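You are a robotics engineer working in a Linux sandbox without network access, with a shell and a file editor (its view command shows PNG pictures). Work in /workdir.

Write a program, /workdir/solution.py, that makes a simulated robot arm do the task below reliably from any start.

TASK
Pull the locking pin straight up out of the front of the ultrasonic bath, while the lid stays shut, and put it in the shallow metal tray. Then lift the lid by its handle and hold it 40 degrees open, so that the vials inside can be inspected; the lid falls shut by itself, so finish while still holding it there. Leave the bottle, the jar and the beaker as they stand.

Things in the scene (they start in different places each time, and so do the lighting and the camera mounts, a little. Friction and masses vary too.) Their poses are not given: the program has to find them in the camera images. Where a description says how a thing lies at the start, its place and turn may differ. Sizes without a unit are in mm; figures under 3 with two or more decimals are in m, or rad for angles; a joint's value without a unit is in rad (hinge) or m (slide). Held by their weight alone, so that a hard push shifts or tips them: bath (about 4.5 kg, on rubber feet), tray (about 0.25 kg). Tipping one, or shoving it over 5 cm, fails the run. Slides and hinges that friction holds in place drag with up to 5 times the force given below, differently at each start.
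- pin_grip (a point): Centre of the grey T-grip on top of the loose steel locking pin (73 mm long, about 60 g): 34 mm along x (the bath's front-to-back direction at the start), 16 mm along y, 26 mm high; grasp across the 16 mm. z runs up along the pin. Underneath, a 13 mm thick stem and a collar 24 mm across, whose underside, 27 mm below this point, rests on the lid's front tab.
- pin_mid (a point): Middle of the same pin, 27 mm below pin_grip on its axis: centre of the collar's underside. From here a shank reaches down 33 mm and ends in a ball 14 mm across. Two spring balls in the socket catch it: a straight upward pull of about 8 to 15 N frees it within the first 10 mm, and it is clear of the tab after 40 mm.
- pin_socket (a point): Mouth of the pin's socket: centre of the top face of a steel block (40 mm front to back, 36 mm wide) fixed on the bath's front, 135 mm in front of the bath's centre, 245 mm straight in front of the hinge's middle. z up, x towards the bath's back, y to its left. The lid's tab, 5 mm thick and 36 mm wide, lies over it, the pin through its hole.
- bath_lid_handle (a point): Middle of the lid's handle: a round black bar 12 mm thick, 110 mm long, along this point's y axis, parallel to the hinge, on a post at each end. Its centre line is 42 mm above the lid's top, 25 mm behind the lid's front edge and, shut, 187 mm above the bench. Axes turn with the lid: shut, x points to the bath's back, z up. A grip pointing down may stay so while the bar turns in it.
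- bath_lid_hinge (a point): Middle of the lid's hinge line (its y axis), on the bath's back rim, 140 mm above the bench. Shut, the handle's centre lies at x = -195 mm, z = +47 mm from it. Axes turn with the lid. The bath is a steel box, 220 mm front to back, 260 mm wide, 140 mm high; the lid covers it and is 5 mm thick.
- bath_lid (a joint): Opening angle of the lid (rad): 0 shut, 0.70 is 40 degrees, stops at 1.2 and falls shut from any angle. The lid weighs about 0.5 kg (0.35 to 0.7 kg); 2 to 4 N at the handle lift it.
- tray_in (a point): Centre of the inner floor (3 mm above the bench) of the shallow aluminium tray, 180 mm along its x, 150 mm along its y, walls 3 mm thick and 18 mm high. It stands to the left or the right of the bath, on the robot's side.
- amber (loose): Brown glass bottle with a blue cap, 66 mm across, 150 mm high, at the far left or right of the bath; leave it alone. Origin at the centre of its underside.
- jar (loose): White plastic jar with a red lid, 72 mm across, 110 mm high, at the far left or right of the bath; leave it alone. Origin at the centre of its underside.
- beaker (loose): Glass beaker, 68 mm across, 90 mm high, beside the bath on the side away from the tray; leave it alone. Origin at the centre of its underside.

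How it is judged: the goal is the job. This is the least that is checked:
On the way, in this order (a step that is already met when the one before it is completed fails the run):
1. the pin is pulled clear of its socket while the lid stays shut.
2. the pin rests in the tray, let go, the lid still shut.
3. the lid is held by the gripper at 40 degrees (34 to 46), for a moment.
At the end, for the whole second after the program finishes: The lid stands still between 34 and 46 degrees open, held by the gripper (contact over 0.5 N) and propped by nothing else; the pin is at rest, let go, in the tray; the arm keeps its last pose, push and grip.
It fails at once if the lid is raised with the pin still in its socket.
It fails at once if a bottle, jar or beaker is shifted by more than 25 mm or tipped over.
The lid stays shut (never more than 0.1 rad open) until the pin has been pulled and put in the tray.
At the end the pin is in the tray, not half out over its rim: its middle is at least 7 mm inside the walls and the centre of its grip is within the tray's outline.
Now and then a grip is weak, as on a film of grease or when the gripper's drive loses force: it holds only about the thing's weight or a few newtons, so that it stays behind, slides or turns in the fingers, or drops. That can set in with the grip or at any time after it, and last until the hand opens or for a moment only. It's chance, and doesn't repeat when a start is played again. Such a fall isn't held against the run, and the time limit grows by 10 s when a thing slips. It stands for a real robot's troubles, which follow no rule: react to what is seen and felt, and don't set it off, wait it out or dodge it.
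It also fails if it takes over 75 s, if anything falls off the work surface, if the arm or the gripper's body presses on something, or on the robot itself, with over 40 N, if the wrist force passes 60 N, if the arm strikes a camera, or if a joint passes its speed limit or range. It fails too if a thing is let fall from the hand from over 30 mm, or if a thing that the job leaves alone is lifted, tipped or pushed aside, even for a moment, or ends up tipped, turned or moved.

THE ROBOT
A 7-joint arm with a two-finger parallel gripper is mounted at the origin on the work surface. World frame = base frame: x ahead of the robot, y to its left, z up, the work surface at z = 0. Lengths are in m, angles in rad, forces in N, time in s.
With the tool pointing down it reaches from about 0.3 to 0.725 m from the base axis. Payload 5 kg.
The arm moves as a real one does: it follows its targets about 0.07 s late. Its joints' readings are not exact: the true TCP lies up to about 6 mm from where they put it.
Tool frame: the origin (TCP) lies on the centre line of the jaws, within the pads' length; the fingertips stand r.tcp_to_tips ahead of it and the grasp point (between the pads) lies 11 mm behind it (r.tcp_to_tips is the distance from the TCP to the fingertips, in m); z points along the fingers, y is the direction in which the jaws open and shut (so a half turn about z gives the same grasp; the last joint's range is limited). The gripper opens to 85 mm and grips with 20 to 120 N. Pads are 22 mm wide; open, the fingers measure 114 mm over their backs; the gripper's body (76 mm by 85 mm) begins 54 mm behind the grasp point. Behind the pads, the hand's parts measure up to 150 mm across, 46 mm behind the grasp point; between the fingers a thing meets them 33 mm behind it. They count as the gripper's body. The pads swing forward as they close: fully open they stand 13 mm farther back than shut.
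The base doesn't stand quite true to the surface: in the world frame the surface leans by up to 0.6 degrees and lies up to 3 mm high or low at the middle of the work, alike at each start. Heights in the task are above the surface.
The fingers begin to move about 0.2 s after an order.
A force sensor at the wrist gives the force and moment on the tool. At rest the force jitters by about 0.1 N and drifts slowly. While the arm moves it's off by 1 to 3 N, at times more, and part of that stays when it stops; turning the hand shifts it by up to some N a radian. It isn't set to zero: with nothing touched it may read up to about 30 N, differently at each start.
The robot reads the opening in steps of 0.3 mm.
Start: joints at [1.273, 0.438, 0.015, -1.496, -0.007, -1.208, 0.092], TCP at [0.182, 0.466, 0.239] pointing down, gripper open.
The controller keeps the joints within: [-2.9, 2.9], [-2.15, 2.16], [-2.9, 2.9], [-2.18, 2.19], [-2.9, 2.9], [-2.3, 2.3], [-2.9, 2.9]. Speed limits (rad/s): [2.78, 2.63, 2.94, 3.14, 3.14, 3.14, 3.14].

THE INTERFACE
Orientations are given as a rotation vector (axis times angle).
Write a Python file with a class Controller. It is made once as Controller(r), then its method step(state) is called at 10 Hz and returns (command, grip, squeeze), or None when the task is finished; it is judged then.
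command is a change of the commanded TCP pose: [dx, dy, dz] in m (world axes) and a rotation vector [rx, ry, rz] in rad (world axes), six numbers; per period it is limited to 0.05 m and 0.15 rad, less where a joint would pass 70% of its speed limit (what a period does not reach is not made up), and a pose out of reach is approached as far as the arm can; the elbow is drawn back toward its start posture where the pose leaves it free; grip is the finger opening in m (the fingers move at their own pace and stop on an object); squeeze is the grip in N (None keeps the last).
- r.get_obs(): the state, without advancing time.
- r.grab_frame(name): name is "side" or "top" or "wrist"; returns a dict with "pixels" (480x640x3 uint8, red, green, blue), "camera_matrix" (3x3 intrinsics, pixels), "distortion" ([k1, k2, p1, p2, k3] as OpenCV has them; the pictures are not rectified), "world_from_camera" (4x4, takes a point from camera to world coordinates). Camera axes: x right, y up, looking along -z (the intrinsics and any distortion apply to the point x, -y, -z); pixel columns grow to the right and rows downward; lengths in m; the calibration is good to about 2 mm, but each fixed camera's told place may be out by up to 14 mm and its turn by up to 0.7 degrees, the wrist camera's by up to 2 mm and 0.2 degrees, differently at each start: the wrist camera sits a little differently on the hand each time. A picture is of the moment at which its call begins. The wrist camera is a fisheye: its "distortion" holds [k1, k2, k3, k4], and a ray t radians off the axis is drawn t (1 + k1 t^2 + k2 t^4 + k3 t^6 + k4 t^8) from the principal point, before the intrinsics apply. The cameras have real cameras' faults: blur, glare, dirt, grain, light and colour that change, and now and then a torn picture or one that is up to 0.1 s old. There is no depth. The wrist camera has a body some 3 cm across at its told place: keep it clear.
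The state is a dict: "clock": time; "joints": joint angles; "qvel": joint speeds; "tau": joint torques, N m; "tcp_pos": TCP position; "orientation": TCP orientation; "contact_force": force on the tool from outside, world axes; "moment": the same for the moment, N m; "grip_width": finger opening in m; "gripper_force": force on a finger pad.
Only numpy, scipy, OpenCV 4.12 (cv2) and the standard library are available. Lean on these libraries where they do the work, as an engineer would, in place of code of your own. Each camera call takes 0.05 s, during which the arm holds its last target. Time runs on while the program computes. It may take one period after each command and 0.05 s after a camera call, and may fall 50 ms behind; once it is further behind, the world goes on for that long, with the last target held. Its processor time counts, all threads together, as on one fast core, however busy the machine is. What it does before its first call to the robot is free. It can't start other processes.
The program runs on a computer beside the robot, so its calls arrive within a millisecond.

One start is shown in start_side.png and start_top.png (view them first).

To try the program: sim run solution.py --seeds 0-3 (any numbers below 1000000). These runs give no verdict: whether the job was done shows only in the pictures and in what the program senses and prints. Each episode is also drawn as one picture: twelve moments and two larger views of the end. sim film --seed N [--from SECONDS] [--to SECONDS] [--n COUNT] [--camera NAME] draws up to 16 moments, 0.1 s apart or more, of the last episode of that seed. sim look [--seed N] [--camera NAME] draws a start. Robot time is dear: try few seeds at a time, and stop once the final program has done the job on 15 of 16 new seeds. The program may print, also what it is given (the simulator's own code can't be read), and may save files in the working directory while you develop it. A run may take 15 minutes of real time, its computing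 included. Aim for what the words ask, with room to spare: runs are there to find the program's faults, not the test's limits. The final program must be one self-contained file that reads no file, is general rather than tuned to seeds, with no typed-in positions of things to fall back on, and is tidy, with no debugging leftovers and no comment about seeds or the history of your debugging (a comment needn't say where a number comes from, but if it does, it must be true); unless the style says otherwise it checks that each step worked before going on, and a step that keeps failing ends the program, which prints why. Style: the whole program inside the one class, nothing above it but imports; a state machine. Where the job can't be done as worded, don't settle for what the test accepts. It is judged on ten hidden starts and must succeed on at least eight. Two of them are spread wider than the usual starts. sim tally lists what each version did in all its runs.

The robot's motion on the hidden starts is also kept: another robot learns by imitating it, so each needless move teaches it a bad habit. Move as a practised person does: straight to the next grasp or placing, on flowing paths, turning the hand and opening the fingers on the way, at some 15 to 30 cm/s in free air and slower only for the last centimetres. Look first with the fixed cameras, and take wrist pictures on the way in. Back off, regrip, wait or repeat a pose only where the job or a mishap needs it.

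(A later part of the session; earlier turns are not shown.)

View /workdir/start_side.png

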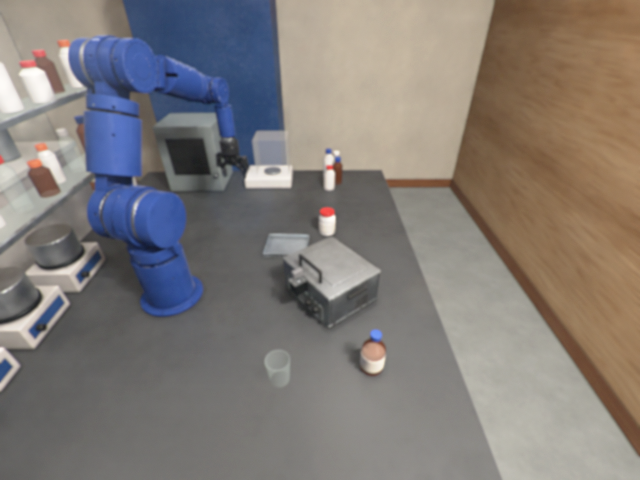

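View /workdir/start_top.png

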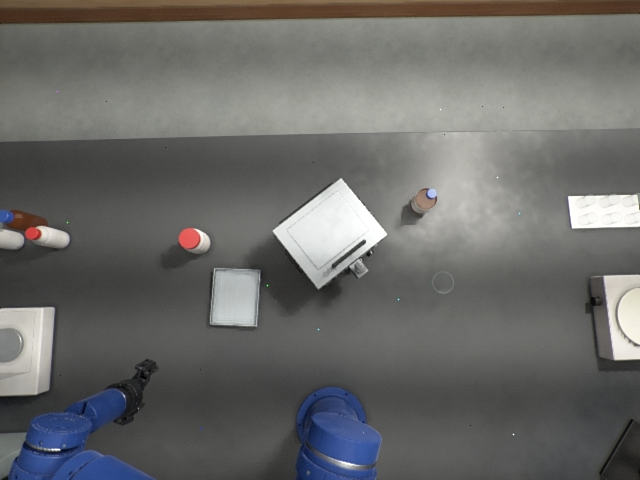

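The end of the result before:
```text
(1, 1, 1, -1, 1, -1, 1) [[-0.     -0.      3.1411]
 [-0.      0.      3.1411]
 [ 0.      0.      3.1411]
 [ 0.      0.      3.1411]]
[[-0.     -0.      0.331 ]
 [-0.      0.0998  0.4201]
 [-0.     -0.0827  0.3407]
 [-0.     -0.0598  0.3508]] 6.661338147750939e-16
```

```bash
cd /workdir; cat > solution.py <<'E'
from collections import deque

import cv2
import numpy as np
from scipy.spatial.transform import Rotation


class Controller:
    """Pulls the bath's locking pin, lays it in the tray, then holds the lid open.

    A state machine: each state is a method that runs once a period and may switch to
    another. States plan routes (one hand pose a period), which step() plays back.
    The pose of the bath or the tray is (x, y, z, yaw) of its centre on the bench.
    """

    PERIOD = 0.1
    UP = np.array([0.0, 0.0, 1.0])

    # The bath, in its own frame (x to the back, y to the left).
    LID_SIZE = (0.220, 0.260)
    LID_TOP = 0.145
    PIN_GRIP = np.array([-0.135, 0.0, 0.172])
    HANDLE = np.array([-0.085, 0.0, 0.187])
    HINGE = np.array([0.110, 0.0, 0.140])
    BAR_RADIUS = 0.006
    OPEN_ANGLE = np.radians(40)

    TRAY_SIZE = (0.183, 0.153)
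    TRAY_RIM = 0.018
    TRAY_FLOOR = 0.003

    # The pin and how it is held.
    PIN_WIDTH = 0.016
    BALL_RADIUS = 0.007
    GRIP_TO_BALL = 0.053
    GRIP_TO_TCP = 0.005
    LAY_TILT = np.radians(55)

    # The hand and the arm.
    TCP_TO_GRASP = 0.011
    TCP_TO_WRIST = 0.35
    WRIST_RADII = (0.43, 0.67)
    APPROACH_OPENING = 0.045
    TRAVEL_HEIGHT = 0.265
    SPEED = 0.28
    ACCELERATION = 0.6
    TURN_RATE = 1.0

    MAX_TRIES = 4

    def __init__(self, r):
        cv2.setNumThreads(1)
        self.r = r
        self.state = self.survey
        self.ticks = 0
        self.tries = {}
        self.route = deque()
        self.pos = self.rot = None
        self.opening, self.squeeze = 0.085, 40.0
        self.forces = deque(maxlen=3)
        self.hand = self.hand_spheres()

    # ------------------------------------------------------------------ state machine

    def step(self, state):
        self.obs = state
        self.tcp = np.array(state["tcp_pos"])
        self.forces.append(np.array(state["contact_force"]))
        if self.pos is None:
            self.pos, self.rot = self.tcp.copy(), Rotation.from_rotvec(state["orientation"])
        self.yielding = np.zeros(3)
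        self.ticks += 1
        self.state()
        if self.state is None:
            return None
        pos, rot = self.route.popleft() if self.route else (self.pos, self.rot)
        pos = pos + self.yielding
        command = np.r_[pos - self.pos, (rot * self.rot.inv()).as_rotvec()]
        self.pos, self.rot = pos, rot
        return command, self.opening, self.squeeze

    def enter(self, state):
        self.state, self.ticks = state, 0

    def stop(self, why):
        print(why)
        self.state = None

    def may_retry(self, what):
        """Counts a failure; ends the program if that step keeps failing."""
        self.tries[what] = self.tries.get(what, 0) + 1
        if self.tries[what] >= self.MAX_TRIES:
            self.stop(f"Giving up: {what}, {self.MAX_TRIES} times.")
            return False
        print(f"{self.obs['clock']:.1f} s: {what}; trying again.")
        return True

    # ------------------------------------------------------------------ states

    def survey(self):
        """Finds the bath, the tray and the bystanders in the top camera."""
        frame = self.look("top")
        bath, bath_score = self.find_rectangle(
            frame, self.LID_SIZE, self.LID_TOP, (0.6, 0.0), 0.32, 0.005,
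            np.radians(np.arange(-72, 73, 3)))
        tray, tray_score = self.find_rectangle(
            frame, self.TRAY_SIZE, self.TRAY_RIM, (0.45, 0.0), 0.62, 0.005,
            np.radians(np.arange(-44, 45, 4)),
            lambda x, y: (np.hypot(x - bath[0], y - bath[1]) > 0.18) & (x > 0.15)
            & (np.hypot(x, y) < 0.85))
        self.scores = bath_score, tray_score
        if min(bath_score, tray_score) < 0.5:
            self.may_retry("the top camera does not show the bath and the tray")
            return
        self.first_frame = frame
        self.bath = self.fit_edges(frame, bath, self.lid_edges, free_height=False)[0]
        self.bath_from_top = self.bath.copy()
        self.tray_from_top = self.fit_edges(frame, tray, self.tray_edges, free_height=False)[0]
        self.bystanders = self.find_bystanders(frame)
        self.start_pin_approach()

    def pin_grasp(self):
        pos = self.to_world(self.bath, self.PIN_GRIP) - self.GRIP_TO_TCP * self.UP
        return pos, self.hand_rotation(self.bath[3])

    def start_pin_approach(self):
        self.start_approach(self.pin_grasp, self.grip_pin)

    def start_approach(self, grasp, then):
        self.grasp, self.after_approach = grasp, then
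        self.sightings = 0
        pos, rot = grasp()
        above = np.r_[pos[:2], self.TRAVEL_HEIGHT + 0.015]
        points, blends = [above, pos], [0.075]
        if self.pos[2] < 0.2:
            points.insert(0, np.r_[self.pos[:2], self.TRAVEL_HEIGHT])
            blends.insert(0, 0.15)
        self.plan(points, blends, rot, turn=(0.03 * (self.pos[2] < 0.2), 0.09), slow_end=(0.10, 0.12))
        self.enter(self.approach)

    def approach(self):
        """Flies to a grasp on the bath, correcting it from wrist pictures on the way in."""
        self.opening = self.APPROACH_OPENING
        goal = self.grasp()[0]
        near = np.linalg.norm((self.tcp - goal)[:2]) < 0.05
        if near and self.tcp[2] - goal[2] > 0.045 and self.ticks % 2 == 0 and self.sightings < 3:
            if self.sight_bath():
                self.sightings += 1
                self.retarget(*self.grasp())
        if len(self.route) <= 1:
            self.force_zero = np.mean(self.forces, axis=0)
            self.enter(self.after_approach)

    def grip_pin(self):
        self.opening, self.squeeze = 0.0, 40.0
        self.give_way(self.rot.apply([0, 1, 0]))
        if self.ticks >= 7:
            self.lay = self.choose_laying_pose()
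            pos, rot = self.lay
            self.pull_from = self.pos.copy()
            top = np.r_[self.pos[:2], self.TRAVEL_HEIGHT]
            self.plan([top, np.r_[pos[:2], self.TRAVEL_HEIGHT], pos + 0.012 * self.UP], [0.04, 0.15], rot,
                      turn=(0.08, 0.07), slow_start=(0.012, 0.05), slow_end=(0.02, 0.08), end_speed=0.03)
            self.enter(self.carry_pin)

    def carry_pin(self):
        if self.obs["grip_width"] < 0.005:
            self.stop("lost")
        if not self.route:
            self.force_zero = np.mean(self.forces, axis=0)
            self.enter(self.set_down)
            self.set_down()

    def set_down(self):
        if self.force()[2] > 3.5 or self.pos[2] < self.lay[0][2] - 0.010:
            self.yielding = (self.tcp[2] - self.pos[2]) * self.UP
            self.opening = self.APPROACH_OPENING
            self.enter(self.release)
        else:
            self.yielding = -0.0025 * self.UP

    def release(self):
        if self.ticks >= 4:
            side = min((-1, 1), key=lambda s: abs(self.bath[3] + s * np.pi / 2 - self.lay_yaw))
            self.handle_side = side
            self.start_approach(self.handle_grasp, self.grip_handle)

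    def handle_grasp(self, angle=0.0):
        arm = Rotation.from_euler("y", angle).apply(self.HANDLE - self.HINGE)
        rot = self.hand_rotation(self.bath[3] + self.handle_side * np.pi / 2)
        return self.to_world(self.bath, self.HINGE + arm) + rot.apply([0, 0, self.TCP_TO_GRASP]), rot

    def grip_handle(self):
        self.opening, self.squeeze = 0.0, 30.0
        self.give_way(self.rot.apply([0, 1, 0]))
        if self.ticks >= 7:
            offset = self.pos - self.handle_grasp()[0]
            u = np.linspace(0, 1, 19)[1:]
            for a in self.OPEN_ANGLE * u * u * (3 - 2 * u):
                self.route.append((self.handle_grasp(a)[0] + offset, self.rot))
            self.enter(self.lift_lid)

    def lift_lid(self):
        if self.ticks > 26:
            self.stop("done")

    # ------------------------------------------------------------------ motion

    @staticmethod
    def hand_rotation(yaw, tilt=0.0):
        """The hand pointing down with its x axis at yaw, then tilted to point that way."""
        return Rotation.from_euler("ZYX", [yaw, -tilt, np.pi])

    @staticmethod
    def to_world(pose, points):
        c, s = np.cos(pose[3]), np.sin(pose[3])
        return np.asarray(points) @ np.array([[c, s, 0], [-s, c, 0], [0, 0, 1]]) + pose[:3]

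    @staticmethod
    def to_local(pose, points):
        c, s = np.cos(pose[3]), np.sin(pose[3])
        return (np.asarray(points) - pose[:3]) @ np.array([[c, -s, 0], [s, c, 0], [0, 0, 1]])

    def plan(self, points, blends, rot, turn=(0.0, 0.0), slow_start=(0.0, 1.0),
             slow_end=(0.0, 1.0), end_speed=0.0):
        """Sets a route through points, each corner rounded over its length in blends.

        The hand turns to rot, except within the lengths in turn of the start and the end.
        slow_start and slow_end are (length, speed) of a gentle first and last stretch.
        """
        corners = np.array([self.pos, *points])
        legs = np.diff(corners, axis=0)
        lengths = np.linalg.norm(legs, axis=1) + 1e-9
        cuts = np.r_[0.0, blends, 0.0]
        share = np.minimum(1, lengths / (cuts[:-1] + cuts[1:] + 1e-9))
        t = np.linspace(0, 1, 20)[:, None]
        path = [corners[:1]]
        for i in range(1, len(legs)):
            before = -legs[i - 1] / lengths[i - 1] * cuts[i] * share[i - 1]
            after = legs[i] / lengths[i] * cuts[i] * share[i]
            path.append(corners[i] + (1 - t) ** 2 * before + t ** 2 * after)
        path = np.vstack([*path, corners[-1]])
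        along = np.r_[0, np.cumsum(np.linalg.norm(np.diff(path, axis=0), axis=1) + 1e-9)]
        s, ds = np.linspace(0, along[-1], 200, retstep=True)
        path = np.column_stack([np.interp(s, along, p) for p in path.T])

        spin = (rot * self.rot.inv()).as_rotvec()
        margins = np.array(turn) * min(1, 0.6 * s[-1] / (sum(turn) + 1e-9))
        u = np.clip((s - margins[0]) / (s[-1] - margins.sum()), 0, 1)
        turned = 0.5 * u + 0.5 * u * u * (3 - 2 * u)

        bend = np.linalg.norm(np.gradient(np.gradient(path, ds, axis=0), ds, axis=0), axis=1)
        speed = np.minimum(self.SPEED, np.sqrt(1.5 * self.ACCELERATION / (bend + 1e-9)))
        speed = np.minimum(speed, self.TURN_RATE / (np.gradient(turned, ds) * np.linalg.norm(spin) + 1e-9))
        for stretch, limit in ((s < slow_start[0], slow_start[1]), (s[-1] - s < slow_end[0], slow_end[1])):
            speed[stretch] = np.minimum(speed[stretch], limit)
        speed[0], speed[-1] = 0.0, end_speed
        speed = np.sqrt((speed ** 2 + 2 * self.ACCELERATION * np.abs(s[:, None] - s)).min(axis=1))
        times = np.r_[0, np.cumsum(2 * ds / (speed[1:] + speed[:-1]))]
        at = np.interp(np.linspace(0, times[-1], int(times[-1] / self.PERIOD) + 2)[1:], times, s)
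        positions = np.column_stack([np.interp(at, s, p) for p in path.T])
        rotations = Rotation.from_rotvec(np.interp(at, s, turned)[:, None] * spin) * self.rot
        self.route = deque((p, rotations[i]) for i, p in enumerate(positions))

    def retarget(self, pos, rot):
        """Bends the rest of the route so that it ends at the given pose."""
        shift = pos - self.route[-1][0]
        spin = (rot * self.route[-1][1].inv()).as_rotvec()
        ramp = np.minimum(1, np.arange(1, len(self.route) + 1) / min(4, len(self.route)))
        self.route = deque((p + k * shift, Rotation.from_rotvec(k * spin) * q)
                           for k, (p, q) in zip(ramp, self.route))

    def force(self):
        return self.forces[-1] - self.force_zero

    def give_way(self, axis):
        """Moves the hand, and what is left of its route, with the force along an axis."""
        push = self.force() @ axis
        push -= np.clip(push, -1.5, 1.5)
        shift = axis * np.clip(5e-5 * push, -0.001, 0.001)
        if self.route:
            self.route = deque((p + shift, q) for p, q in self.route)
        else:
            self.yielding = shift

    # ------------------------------------------------------------------ clearance

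    @staticmethod
    def hand_spheres():
        """Spheres (x, y, z, radius) in the tool frame that cover the hand and its camera."""
        spheres = [(0.07, -0.007, -0.134, 0.025)]
        for side in (-1, 1):
            spheres += [(0, side * 0.025, -0.008, 0.014), (0, side * 0.04, -0.035, 0.02),
                        (0, side * 0.055, -0.06, 0.022)]
        spheres += [(0, 0, -z, 0.052) for z in (0.10, 0.14, 0.18, 0.22)]
        spheres += [(0, 0, -z, 0.075) for z in (0.27, 0.35)]
        return np.array(spheres)

    def clearance(self, positions, rotations):
        """Least gap between the hand and the bath or a bystander, for each hand pose."""
        centres = positions[:, None] + self.hand[:, :3] @ rotations.as_matrix().transpose(0, 2, 1)
        local = self.to_local(self.bath, centres)
        gaps = []
        for middle, half in (((0, 0, 0), (0.118, 0.14, self.LID_TOP)),
                             ((-0.135, 0, 0), (0.02, 0.018, self.LID_TOP)),
                             (self.HANDLE, (0.006, 0.06, 0.006))):
            gaps.append(np.linalg.norm(np.maximum(np.abs(local - middle) - half, 0), axis=2))
        for top in self.bystanders + self.top_camera_error():
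            aside = np.linalg.norm(centres[..., :2] - top[:2], axis=2) - 0.04
            gaps.append(np.hypot(np.maximum(aside, 0), np.maximum(centres[..., 2] - top[2], 0)))
        return (np.min(gaps, axis=0) - self.hand[:, 3]).min(axis=1)

    def top_camera_error(self):
        """What to add to a place seen by the top camera, as learnt from the bath."""
        return (self.bath - self.bath_from_top)[:3]

    def tray(self):
        return self.tray_from_top + np.r_[self.top_camera_error(), 0]

    def reach_fault(self, positions, rotations):
        """How far the wrist lies outside the ring in which the arm moves freely."""
        wrists = positions - rotations.apply([0, 0, self.TCP_TO_WRIST])
        radii = np.hypot(wrists[:, 0], wrists[:, 1])
        return np.abs(radii - np.clip(radii, *self.WRIST_RADII))

    def choose_laying_pose(self):
        """The hand pose that rests the slanted pin's ball in the tray with room around the hand."""
        grids = np.meshgrid(np.radians(np.arange(-90, 91, 7.5)), (-0.03, 0, 0.03), (-0.02, 0, 0.02))
        yaw, dx, dy = (g.ravel() for g in grids)
        zero = np.zeros_like(yaw)
        rotations = Rotation.from_euler("ZYX", np.column_stack([yaw, zero - self.LAY_TILT, zero + np.pi]))
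        balls = self.to_world(self.tray(), np.column_stack([dx, dy, zero + self.TRAY_FLOOR + self.BALL_RADIUS]))
        balls += 0.03 * np.column_stack([np.cos(yaw), np.sin(yaw), zero])
        positions = balls - rotations.apply([0, 0, self.GRIP_TO_BALL - self.GRIP_TO_TCP])
        clear = self.clearance(positions, rotations)
        cost = (np.abs(yaw - self.bath[3]) + 10 * np.hypot(dx, dy)
                + 100 * self.reach_fault(positions, rotations) + 100 * np.maximum(0.035 - clear, 0))
        best = int(np.argmin(cost))
        self.lay_yaw = yaw[best]
        self.lay_info = yaw[best], dx[best], dy[best], clear[best], cost[best]
        return positions[best], rotations[best]

    # ------------------------------------------------------------------ vision

    def look(self, camera):
        frame = dict(self.r.grab_frame(camera), fisheye=camera == "wrist")
        gray = cv2.medianBlur(cv2.cvtColor(frame["pixels"], cv2.COLOR_RGB2GRAY), 3)
        frame["gray"] = cv2.GaussianBlur(gray.astype(np.float32), (0, 0), 0.7)
        return frame

    @staticmethod
    def project(frame, points):
        """Pixel (column, row) of each world point."""
        pose = np.asarray(frame["world_from_camera"])
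        rays = (np.reshape(points, (-1, 3)) - pose[:3, 3]) @ pose[:3, :3] * (1, -1, -1)
        rays[:, 2] = np.maximum(rays[:, 2], 1e-4)
        model = cv2.fisheye if frame["fisheye"] else cv2
        pixels = model.projectPoints(rays[:, None], np.zeros(3), np.zeros(3),
                                     np.asarray(frame["camera_matrix"], float),
                                     np.asarray(frame["distortion"], float))[0]
        return pixels.reshape(*np.shape(points)[:-1], 2)

    @staticmethod
    def behind_hand(pixels):
        """Whether wrist picture pixels are hidden by the hand or lie outside the lens's circle."""
        u, v = pixels[..., 0] - 320, pixels[..., 1]
        return (v < 4) | (np.hypot(u, v - 240) > 305) | (v > np.interp(np.abs(u), (85, 170, 230, 240), (268, 305, 370, 476)))

    def plan_view(self, frame, image, centre, height, half, cell):
        """The image as a square map of the level plane at height: columns along x, rows along y."""
        knots = 2 * int(np.ceil(half / cell / 8)) + 2
        axis = (np.arange(knots) - (knots - 1) / 2) * 8 * cell
        x, y = np.meshgrid(centre[0] + axis, centre[1] + axis)
        pixels = self.project(frame, np.dstack([x, y, np.full_like(x, height)])).astype(np.float32)
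        pixels = cv2.resize(pixels, None, fx=8, fy=8)[8:-8, 8:-8]
        return cv2.remap(image, pixels, None, cv2.INTER_LINEAR, borderMode=cv2.BORDER_REPLICATE), pixels

    def find_rectangle(self, frame, size, height, centre, span, cell, yaws, allowed=None):
        """Pose and score (0 to 1) of the best level rectangle within span of centre."""
        view = self.plan_view(frame, frame["gray"], centre, height, span + max(size) / 2 + 3 * cell, cell)[0]
        n, mid = len(view), (len(view) - 1) / 2
        half = np.array(size) / 2 / cell
        m = int(span / cell)
        offsets = np.arange(-m, m + 1)
        inside = np.hypot(*np.meshgrid(offsets, offsets)) <= m
        best_pose, best_score = None, -1.0
        for yaw in yaws:
            turned = cv2.warpAffine(view, cv2.getRotationMatrix2D((mid, mid), np.degrees(yaw), 1), (n, n),
                                    borderMode=cv2.BORDER_REPLICATE)
            slopes = cv2.Sobel(turned, -1, 1, 0), cv2.Sobel(turned, -1, 0, 1)
            norm = cv2.sqrt(slopes[0] ** 2 + 4 * slopes[1] ** 2 + 1000), cv2.sqrt(4 * slopes[0] ** 2 + slopes[1] ** 2 + 1000)
            score = inside.astype(np.float32)
            for k in (0, 1):
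                length = 2 * int(half[1 - k]) - 1
                lines = cv2.blur(slopes[k] / norm[k], (length, 1) if k else (1, length))
                for side in (-1, 1):
                    at = [mid, mid]
                    at[k] += side * half[k]
                    edge = -side * cv2.getRectSubPix(lines, score.shape, at)
                    score *= np.maximum(edge, -0.6 * edge) + 0.03
            c, s = cell * np.cos(yaw), cell * np.sin(yaw)
            rows, cols = np.nonzero(score > max(best_score, 0.002))
            x, y = centre[0] + c * offsets[cols] - s * offsets[rows], centre[1] + s * offsets[cols] + c * offsets[rows]
            values = score[rows, cols] * (allowed(x, y) if allowed else 1)
            if len(values) and values.max() > best_score:
                i = values.argmax()
                best_pose, best_score = np.array([x[i], y[i], 0.0, yaw]), values[i]
        if best_pose is None:
            return np.r_[centre, 0.0, 0.0], 0.0
        return best_pose, best_score ** 0.25

    @staticmethod
    def outline(size, height, count):
        """Points on a level rectangle's sides, and the way inward from each."""
        t = np.linspace(-0.46, 0.46, count)
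        points, inward = [], []
        for k in (0, 1):
            for side in (-1, 1):
                p, n = np.zeros((count, 3)), np.zeros((count, 3))
                p[:, k], p[:, 1 - k], p[:, 2], n[:, k] = side * size[k] / 2, t * size[1 - k], height, -side
                points.append(p)
                inward.append(n)
        return np.vstack(points), np.vstack(inward)

    def tray_edges(self, eye):
        return self.outline(self.TRAY_SIZE, self.TRAY_RIM, 20)

    def lid_edges(self, eye):
        """The lid's outline and the handle's silhouette from eye, and the way to their bright side."""
        points, inward = self.outline(self.LID_SIZE, self.LID_TOP, 36)
        across = np.cross(eye - self.HANDLE, [0, 1, 0])
        across /= np.linalg.norm(across)
        bar = self.HANDLE + np.outer(np.linspace(-0.045, 0.045, 14), [0, 1, 0])
        ways = np.repeat([across, -across], len(bar), axis=0)
        return (np.vstack([points, np.vstack([bar, bar]) + self.BAR_RADIUS * ways]), np.vstack([inward, ways]))

    def fit_edges(self, frame, pose, model, free_height=True):
        """Fits a model's edges to the picture; returns the pose and the share of edges found."""
        pose = pose.copy()
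        eye = self.to_local(pose, np.asarray(frame["world_from_camera"])[:3, 3])
        points, bright = model(eye)
        if frame["fisheye"]:
            seen = ~self.behind_hand(self.project(frame, self.to_world(pose, points)))
            points, bright = points[seen], bright[seen]
        if len(points) < 40:
            return pose, 0.0
        tangents = np.cross(bright, self.UP)
        tangents[np.linalg.norm(tangents, axis=1) < 1e-3] = (0, 1, 0)
        nudges = np.diag([1e-3, 1e-3, 1e-3, 1e-2])
        stiffness = np.diag([0.02, 0.02, 0.1 if free_height else 1e4, 0.02])
        for reach in (7, 4, 3, 2) if frame["fisheye"] else (2, 2):
            sets = [self.to_world(pose, points + 1e-3 * d) for d in (0, tangents, bright)]
            pixels = self.project(frame, np.array(sets + [self.to_world(pose + d, points) for d in nudges]))
            along = pixels[1] - pixels[0]
            along /= np.linalg.norm(along, axis=1, keepdims=True) + 1e-12
            normals = along[:, ::-1] * (1, -1)
            normals *= np.sign(np.sum(normals * (pixels[2] - pixels[0]), axis=1, keepdims=True))
            steps = np.arange(-reach - 0.5, reach + 0.6, 0.25)
            probes = pixels[0][:, None] + steps[:, None] * normals[:, None]
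            profile = sum(cv2.remap(frame["gray"], (probes + k * along[:, None]).astype(np.float32), None,
                                    cv2.INTER_LINEAR, borderMode=cv2.BORDER_REPLICATE) for k in (-2, 0, 2)) / 3
            slope = profile[:, 4:] - profile[:, :-4]
            strength = np.maximum(slope, -0.5 * slope)
            peak = strength.argmax(axis=1)
            error = steps[2:-2][peak]
            weight = np.clip(strength.max(axis=1) / 6, 0, 1) * (np.abs(error) < reach)
            jacobian = np.sum((pixels[3:] - pixels[0]) * normals, axis=2).T
            change = np.zeros(4)
            for scale in (reach, reach / 2, reach / 3, reach / 4):
                w = weight / (1 + ((error - jacobian @ change) / scale) ** 2) ** 2
                change = np.linalg.solve(jacobian.T @ (w[:, None] * jacobian) + stiffness, jacobian.T @ (w * error))
            pose += change @ nudges
        return pose, float(np.mean((weight > 0.3) * (np.abs(error - jacobian @ change) < 1.2)))

    def sight_bath(self):
        """Updates the pose of the shut bath from a wrist picture; False if it does not fit."""
        frame = self.look("wrist")
        guess = self.bath.copy()
        if np.array_equal(guess, self.bath_from_top):
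            guess = self.find_rectangle(frame, self.LID_SIZE, self.LID_TOP, guess[:2], 0.045, 0.0025,
                                        guess[3] + np.radians([-1.5, 0, 1.5]))[0]
        pose, found = self.fit_edges(frame, guess, self.lid_edges)
        self.last_fit = frame, pose, found
        if found < 0.55 or abs(pose[2]) > 0.015:
            return False
        self.bath = pose
        return True

    def find_bystanders(self, frame):
        """Tops of the jar and the bottle, found by their red lid and blue cap."""
        red, green, blue = cv2.split(cv2.GaussianBlur(frame["pixels"], (0, 0), 1.5).astype(np.float32))
        tops = []
        for tint, height in ((red - np.maximum(green, blue), 0.11), (blue - red, 0.15)):
            view = self.plan_view(frame, tint, (0.55, 0.0), height, 0.68, 0.005)[0]
            axis = (np.arange(len(view)) - (len(view) - 1) / 2) * 0.005
            view = cv2.GaussianBlur(view, (0, 0), 3) - cv2.blur(view, (31, 31))
            view[:, np.abs(axis) > 0.3] = 0
            row, col = np.unravel_index(view.argmax(), view.shape)
            tops.append((0.55 + axis[col], axis[row], height))
        return np.array(tops)
E
cat > t3.py <<'E'
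import pickle,glob,time,cv2,numpy as np
from solution import Controller
np.set_printoptions(precision=4,suppress=True,linewidth=200)
class Rb:
    def grab_frame(s,n): return s.f
def draw(c,f,pose):
    im=f['pixels'][:,:,::-1].copy(); im=cv2.resize(im,None,fx=2,fy=2)
    P=np.vstack([c.lid_edges(c.to_local(pose,f['world_from_camera'][:3,3]))[0],c.outline((.034,.016),.185,6)[0]+(-.135,0,0)])
    for u in c.project(f,c.to_world(pose,P)): cv2.circle(im,tuple(np.rint(u*2+.5).astype(int)),1,(0,0,255),-1)
    return im
if __name__=='__main__':
  rows=[]
  for fn in sorted(glob.glob('data/ex_*')):
    log,fr,b,t=pickle.load(open(fn,'rb')); r=Rb(); c=Controller(r); r.f=fr[0][1]
    t0=time.time(); c.step(log[0][0]); print(time.time()-t0,c.scores,c.bath,c.tray_from_top,c.bystanders.ravel(),len(c.route))
    ims=[]
    for i in (2,3,4,5,6,7,8,9,11):
        r.f=fr[i][1]; t0=time.time()
        if i<6: c.bath=c.bath_from_top.copy()
        c.sight_bath(); f,p,q=c.last_fit; print(i,p,round(q,2),c.to_world(p,c.PIN_GRIP),c.to_world(p,c.HANDLE),round(time.time()-t0,3))
        if i in (3,9,11): ims.append(draw(c,f,p)[0:660,320:980])
    rows.append(np.hstack(ims)); t0=time.time(); c.choose_laying_pose(); print(c.lay_info,time.time()-t0)
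  cv2.imwrite('m0.png',np.vstack(rows))
E
OMP_NUM_THREADS=1 python3 t3.py
```

View /workdir/m0.png

```text
0.13545918464660645 (np.float32(0.978957), np.float32(0.9781605)) [ 0.6131  0.0308  0.     -0.299 ] [ 0.5711 -0.234  -0.     -0.1091] [ 0.6025  0.3775  0.11    0.6075 -0.4125  0.15  ] 29
2 [ 0.5989  0.023  -0.0011 -0.3027] 0.77 [0.4701 0.0633 0.1709] [0.5178 0.0484 0.1859] 0.01
3 [ 0.5988  0.0231 -0.0024 -0.302 ] 0.81 [0.4699 0.0632 0.1696] [0.5176 0.0483 0.1846] 0.008
4 [ 0.5989  0.0228 -0.004  -0.3038] 0.96 [0.4701 0.0632 0.168 ] [0.5178 0.0482 0.183 ] 0.01
5 [ 0.5989  0.0233 -0.0057 -0.3009] 0.92 [0.4699 0.0633 0.1663] [0.5177 0.0485 0.1813] 0.01
6 [ 0.5986  0.0234 -0.0056 -0.3016] 0.93 [0.4697 0.0635 0.1664] [0.5175 0.0486 0.1814] 0.006
7 [ 0.5988  0.0237 -0.0056 -0.3018] 0.9 [0.4699 0.0638 0.1664] [0.5176 0.0489 0.1814] 0.008
8 [ 0.5984  0.0238 -0.0056 -0.3031] 0.84 [0.4696 0.0641 0.1664] [0.5173 0.0492 0.1814] 0.006
9 [ 0.5995  0.0237 -0.0053 -0.3002] 0.8 [0.4705 0.0636 0.1667] [0.5183 0.0488 0.1817] 0.005
11 [ 0.6014  0.0242 -0.0051 -0.2972] 0.94 [0.4723 0.0637 0.1669] [0.5201 0.0491 0.1819] 0.005
(np.float64(0.39269908169872414), np.float64(0.0), np.float64(0.0), np.float64(0.06405600317864524), np.float64(0.6898858002520419)) 0.0017867088317871094
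0.13311338424682617 (np.float32(0.98849726), np.float32(0.99177146)) [ 0.6218  0.0569 -0.      0.4761] [ 0.3494  0.3627 -0.      0.0042] [ 0.5825 -0.2325  0.11    0.6075  0.3625  0.15  ] 32
2 [ 0.6304  0.0353 -0.0047  0.4658] 0.8 [ 0.5098 -0.0253  0.1673] [ 0.5545 -0.0028  0.1823] 0.01
3 [ 0.6297  0.0353 -0.0048  0.4691] 0.78 [ 0.5093 -0.0257  0.1672] [ 0.5539 -0.0031  0.1822] 0.009
4 [ 0.6306  0.0341 -0.0048  0.4686] 0.99 [ 0.5101 -0.0269  0.1672] [ 0.5547 -0.0043  0.1822] 0.01
5 [ 0.6301  0.0347 -0.0059  0.4737] 0.97 [ 0.5099 -0.0269  0.1661] [ 0.5544 -0.004   0.1811] 0.009
6 [ 0.6298  0.0345 -0.0059  0.4738] 0.99 [ 0.5096 -0.0271  0.1661] [ 0.5541 -0.0042  0.1811] 0.006
7 [ 0.6301  0.0347 -0.0059  0.4736] 0.99 [ 0.51   -0.0269  0.1661] [ 0.5545 -0.0041  0.1811] 0.006
8 [ 0.6299  0.0348 -0.0061  0.475 ] 0.96 [ 0.5098 -0.027   0.1659] [ 0.5543 -0.0041  0.1809] 0.007
9 [ 0.6297  0.0347 -0.0054  0.4774] 0.84 [ 0.5098 -0.0273  0.1666] [ 0.5542 -0.0044  0.1816] 0.005
11 [ 0.6316  0.0308 -0.0058  0.4746] 0.94 [ 0.5115 -0.0309  0.1662] [ 0.556  -0.0081  0.1812] 0.006
(np.float64(-0.39269908169872414), np.float64(0.0), np.float64(0.0), np.float64(0.2108804131395456), np.float64(0.8673221781438955)) 0.0017495155334472656
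0.13827776908874512 (np.float32(0.98958874), np.float32(0.99246097)) [ 0.6266 -0.1066 -0.     -0.2657] [ 0.5166 -0.3915 -0.     -0.1578] [ 0.7175  0.2725  0.11    0.6775 -0.3225  0.15  ] 34
2 [ 0.6188 -0.1122 -0.0043 -0.2722] 0.72 [ 0.4888 -0.0759  0.1677] [ 0.537  -0.0894  0.1827] 0.009
3 [ 0.615  -0.1112 -0.0018 -0.2546] 0.73 [ 0.4844 -0.0772  0.1702] [ 0.5328 -0.0898  0.1852] 0.009
4 [ 0.6167 -0.1125 -0.0034 -0.267 ] 0.81 [ 0.4865 -0.0769  0.1686] [ 0.5347 -0.0901  0.1836] 0.01
5 [ 0.616  -0.1114 -0.0048 -0.2573] 0.95 [ 0.4854 -0.077   0.1672] [ 0.5338 -0.0898  0.1822] 0.01
6 [ 0.616  -0.1115 -0.0051 -0.2579] 0.97 [ 0.4855 -0.077   0.1669] [ 0.5338 -0.0898  0.1819] 0.008
7 [ 0.6161 -0.1113 -0.0051 -0.2582] 0.92 [ 0.4856 -0.0769  0.1669] [ 0.534  -0.0896  0.1819] 0.007
8 [ 0.6161 -0.1113 -0.0053 -0.2584] 0.92 [ 0.4855 -0.0768  0.1667] [ 0.5339 -0.0895  0.1817] 0.008
9 [ 0.616  -0.111  -0.0054 -0.255 ] 0.88 [ 0.4854 -0.077   0.1666] [ 0.5338 -0.0896  0.1816] 0.006
11 [ 0.6186 -0.1111 -0.0037 -0.255 ] 0.93 [ 0.488  -0.077   0.1683] [ 0.5364 -0.0897  0.1833] 0.006
(np.float64(0.0), np.float64(0.0), np.float64(0.0), np.float64(0.10299252479101387), np.float64(0.25500421933530293)) 0.0018379688262939453
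```

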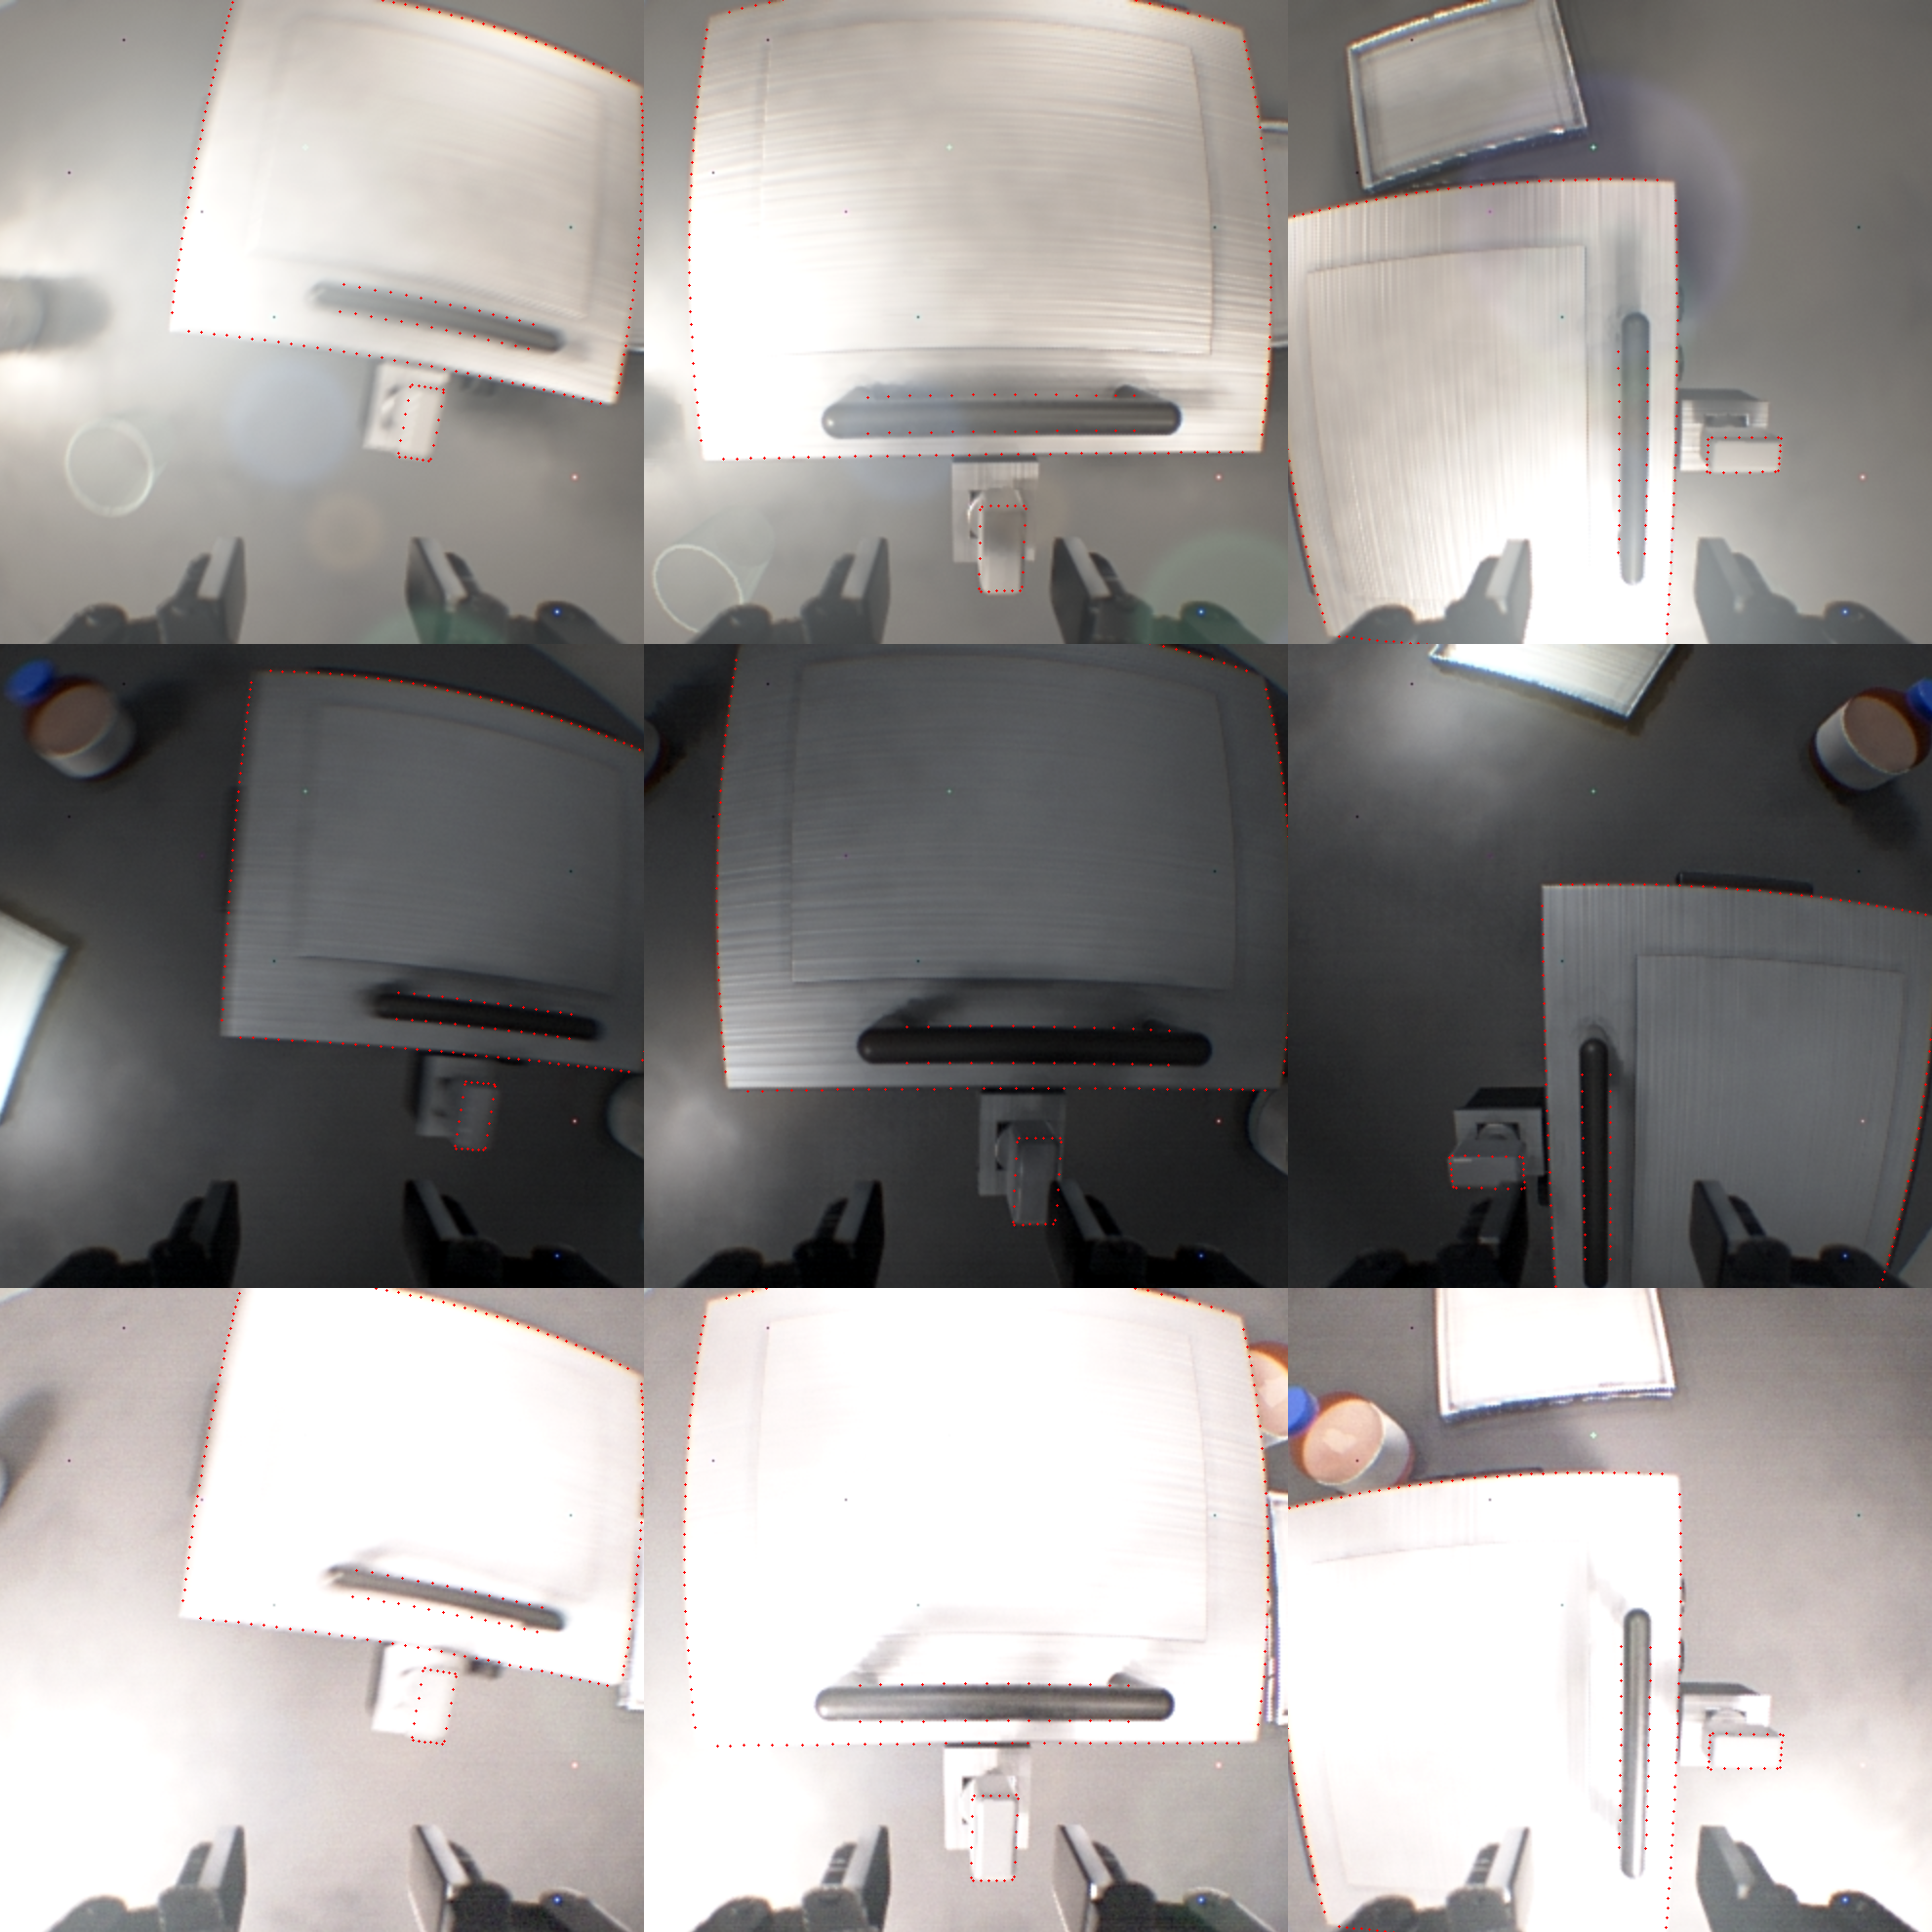

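```bash
cd /workdir; python3 - <<'E'
s=open('solution.py').read()
s=s.replace('''        near = np.linalg.norm((self.tcp - goal)[:2]) < 0.05
        if near and self.tcp[2] - goal[2] > 0.045 and self.ticks % 2 == 0 and self.sightings < 3:
''','''        near = np.linalg.norm((self.tcp - goal)[:2]) < (0.13, 0.015, 0)[self.sightings]
        if near and self.tcp[2] - goal[2] > 0.04:
''')
open('solution.py','w').write(s)
E
cat > devtail.py <<'E'

import pickle,os
_B=Controller
class Controller(_B):
    def __init__(s,r):
        _B.__init__(s,r); s.L=[]; s.F=[]
    def look(s,c):
        f=_B.look(s,c); s.F.append((s.obs['clock'],s.state.__name__,c,{k:v for k,v in f.items() if k!='gray'},getattr(s,'bath',None))); return f
    def step(s,st):
        name=s.state.__name__
        HOOK(s,st,name)
        out=_B.step(s,st)
        s.L.append((name,st,s.pos.copy(),s.rot.as_rotvec(),s.opening))
        if out is None:
            tag='%d_%d'%(round(s.bath_from_top[0]*1000),round(s.bath_from_top[1]*1000))
            print('tag',tag,'bath',s.bath.round(4),'tray',s.tray().round(3))
            pickle.dump(dict(L=s.L,F=s.F,bath=s.bath,top=s.bath_from_top,tray=s.tray(),by=s.bystanders,lay=getattr(s,'lay',None)),open('/workdir/data/run_%s.pk'%tag,'wb'))
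        return out
E
cat > hook_pics.py <<'E'
def HOOK(s,st,name):
    if name=='approach' and hasattr(s,'lay') and s.ticks in (0,3,6,9,12,15): s.look('wrist')
    if name=='lift_lid' and s.ticks==25: s.look('wrist'); s.look('top')
E
cat > show.py <<'E'
import pickle,sys,numpy as np
np.set_printoptions(precision=4,suppress=True,linewidth=220)
d=pickle.load(open(f'data/run_{sys.argv[1]}.pk','rb'));a=float(sys.argv[2]) if len(sys.argv)>2 else 0;b=float(sys.argv[3]) if len(sys.argv)>3 else 99
c,s=np.cos(d['bath'][3]),np.sin(d['bath'][3]);M=np.array([[c,s,0],[-s,c,0],[0,0,1]]);f0=d['L'][0][1]['contact_force']
for n,st,p,rv,o in d['L']:
    if a<=st['clock']<=b: print('%5.2f %-12s'%(st['clock'],n[:12]),(M@(st['tcp_pos']-d['bath'][:3])*1000).round(1),(M@(p-st['tcp_pos'])*1000).round(1),'F',(M@(st['contact_force']-f0)).round(1),'w %.1f g %.1f'%(st['grip_width']*1000,st['gripper_force']),st['joints'].round(1))
E
cat solution.py devtail.py hook_pics.py > dev.py; sim run dev.py --seeds 0-2
```

```text
seed 0: ran (16.75 s)
  peaks (forces smoothed over 0.04 s; joint_speed as a share of its limit): {'wrist_N': 30.83, 'joint_speed': 0.65}
  printed:
    done
    tag 627_-107 bath [ 0.6163 -0.114  -0.005  -0.26  ] tray [ 0.506 -0.399 -0.005 -0.158]
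seed 1: ran (16.55 s)
  peaks (forces smoothed over 0.04 s; joint_speed as a share of its limit): {'wrist_N': 31.41, 'joint_speed': 0.7}
  printed:
    done
    tag 622_57 bath [ 0.6341  0.0343 -0.005   0.4705] tray [ 0.362  0.34  -0.005  0.004]
seed 2: ran (16.15 s)
  peaks (forces smoothed over 0.04 s; joint_speed as a share of its limit): {'wrist_N': 35.33, 'joint_speed': 0.7}
  printed:
    done
    tag 613_31 bath [ 0.5992  0.0211 -0.0053 -0.3021] tray [ 0.557 -0.244 -0.005 -0.109]
seed 0 drawn, picture: /workdir/pics/film_10_0.png
seed 1 drawn, picture: /workdir/pics/film_10_1.png
seed 2 drawn, picture: /workdir/pics/film_10_2.png
3 run
```

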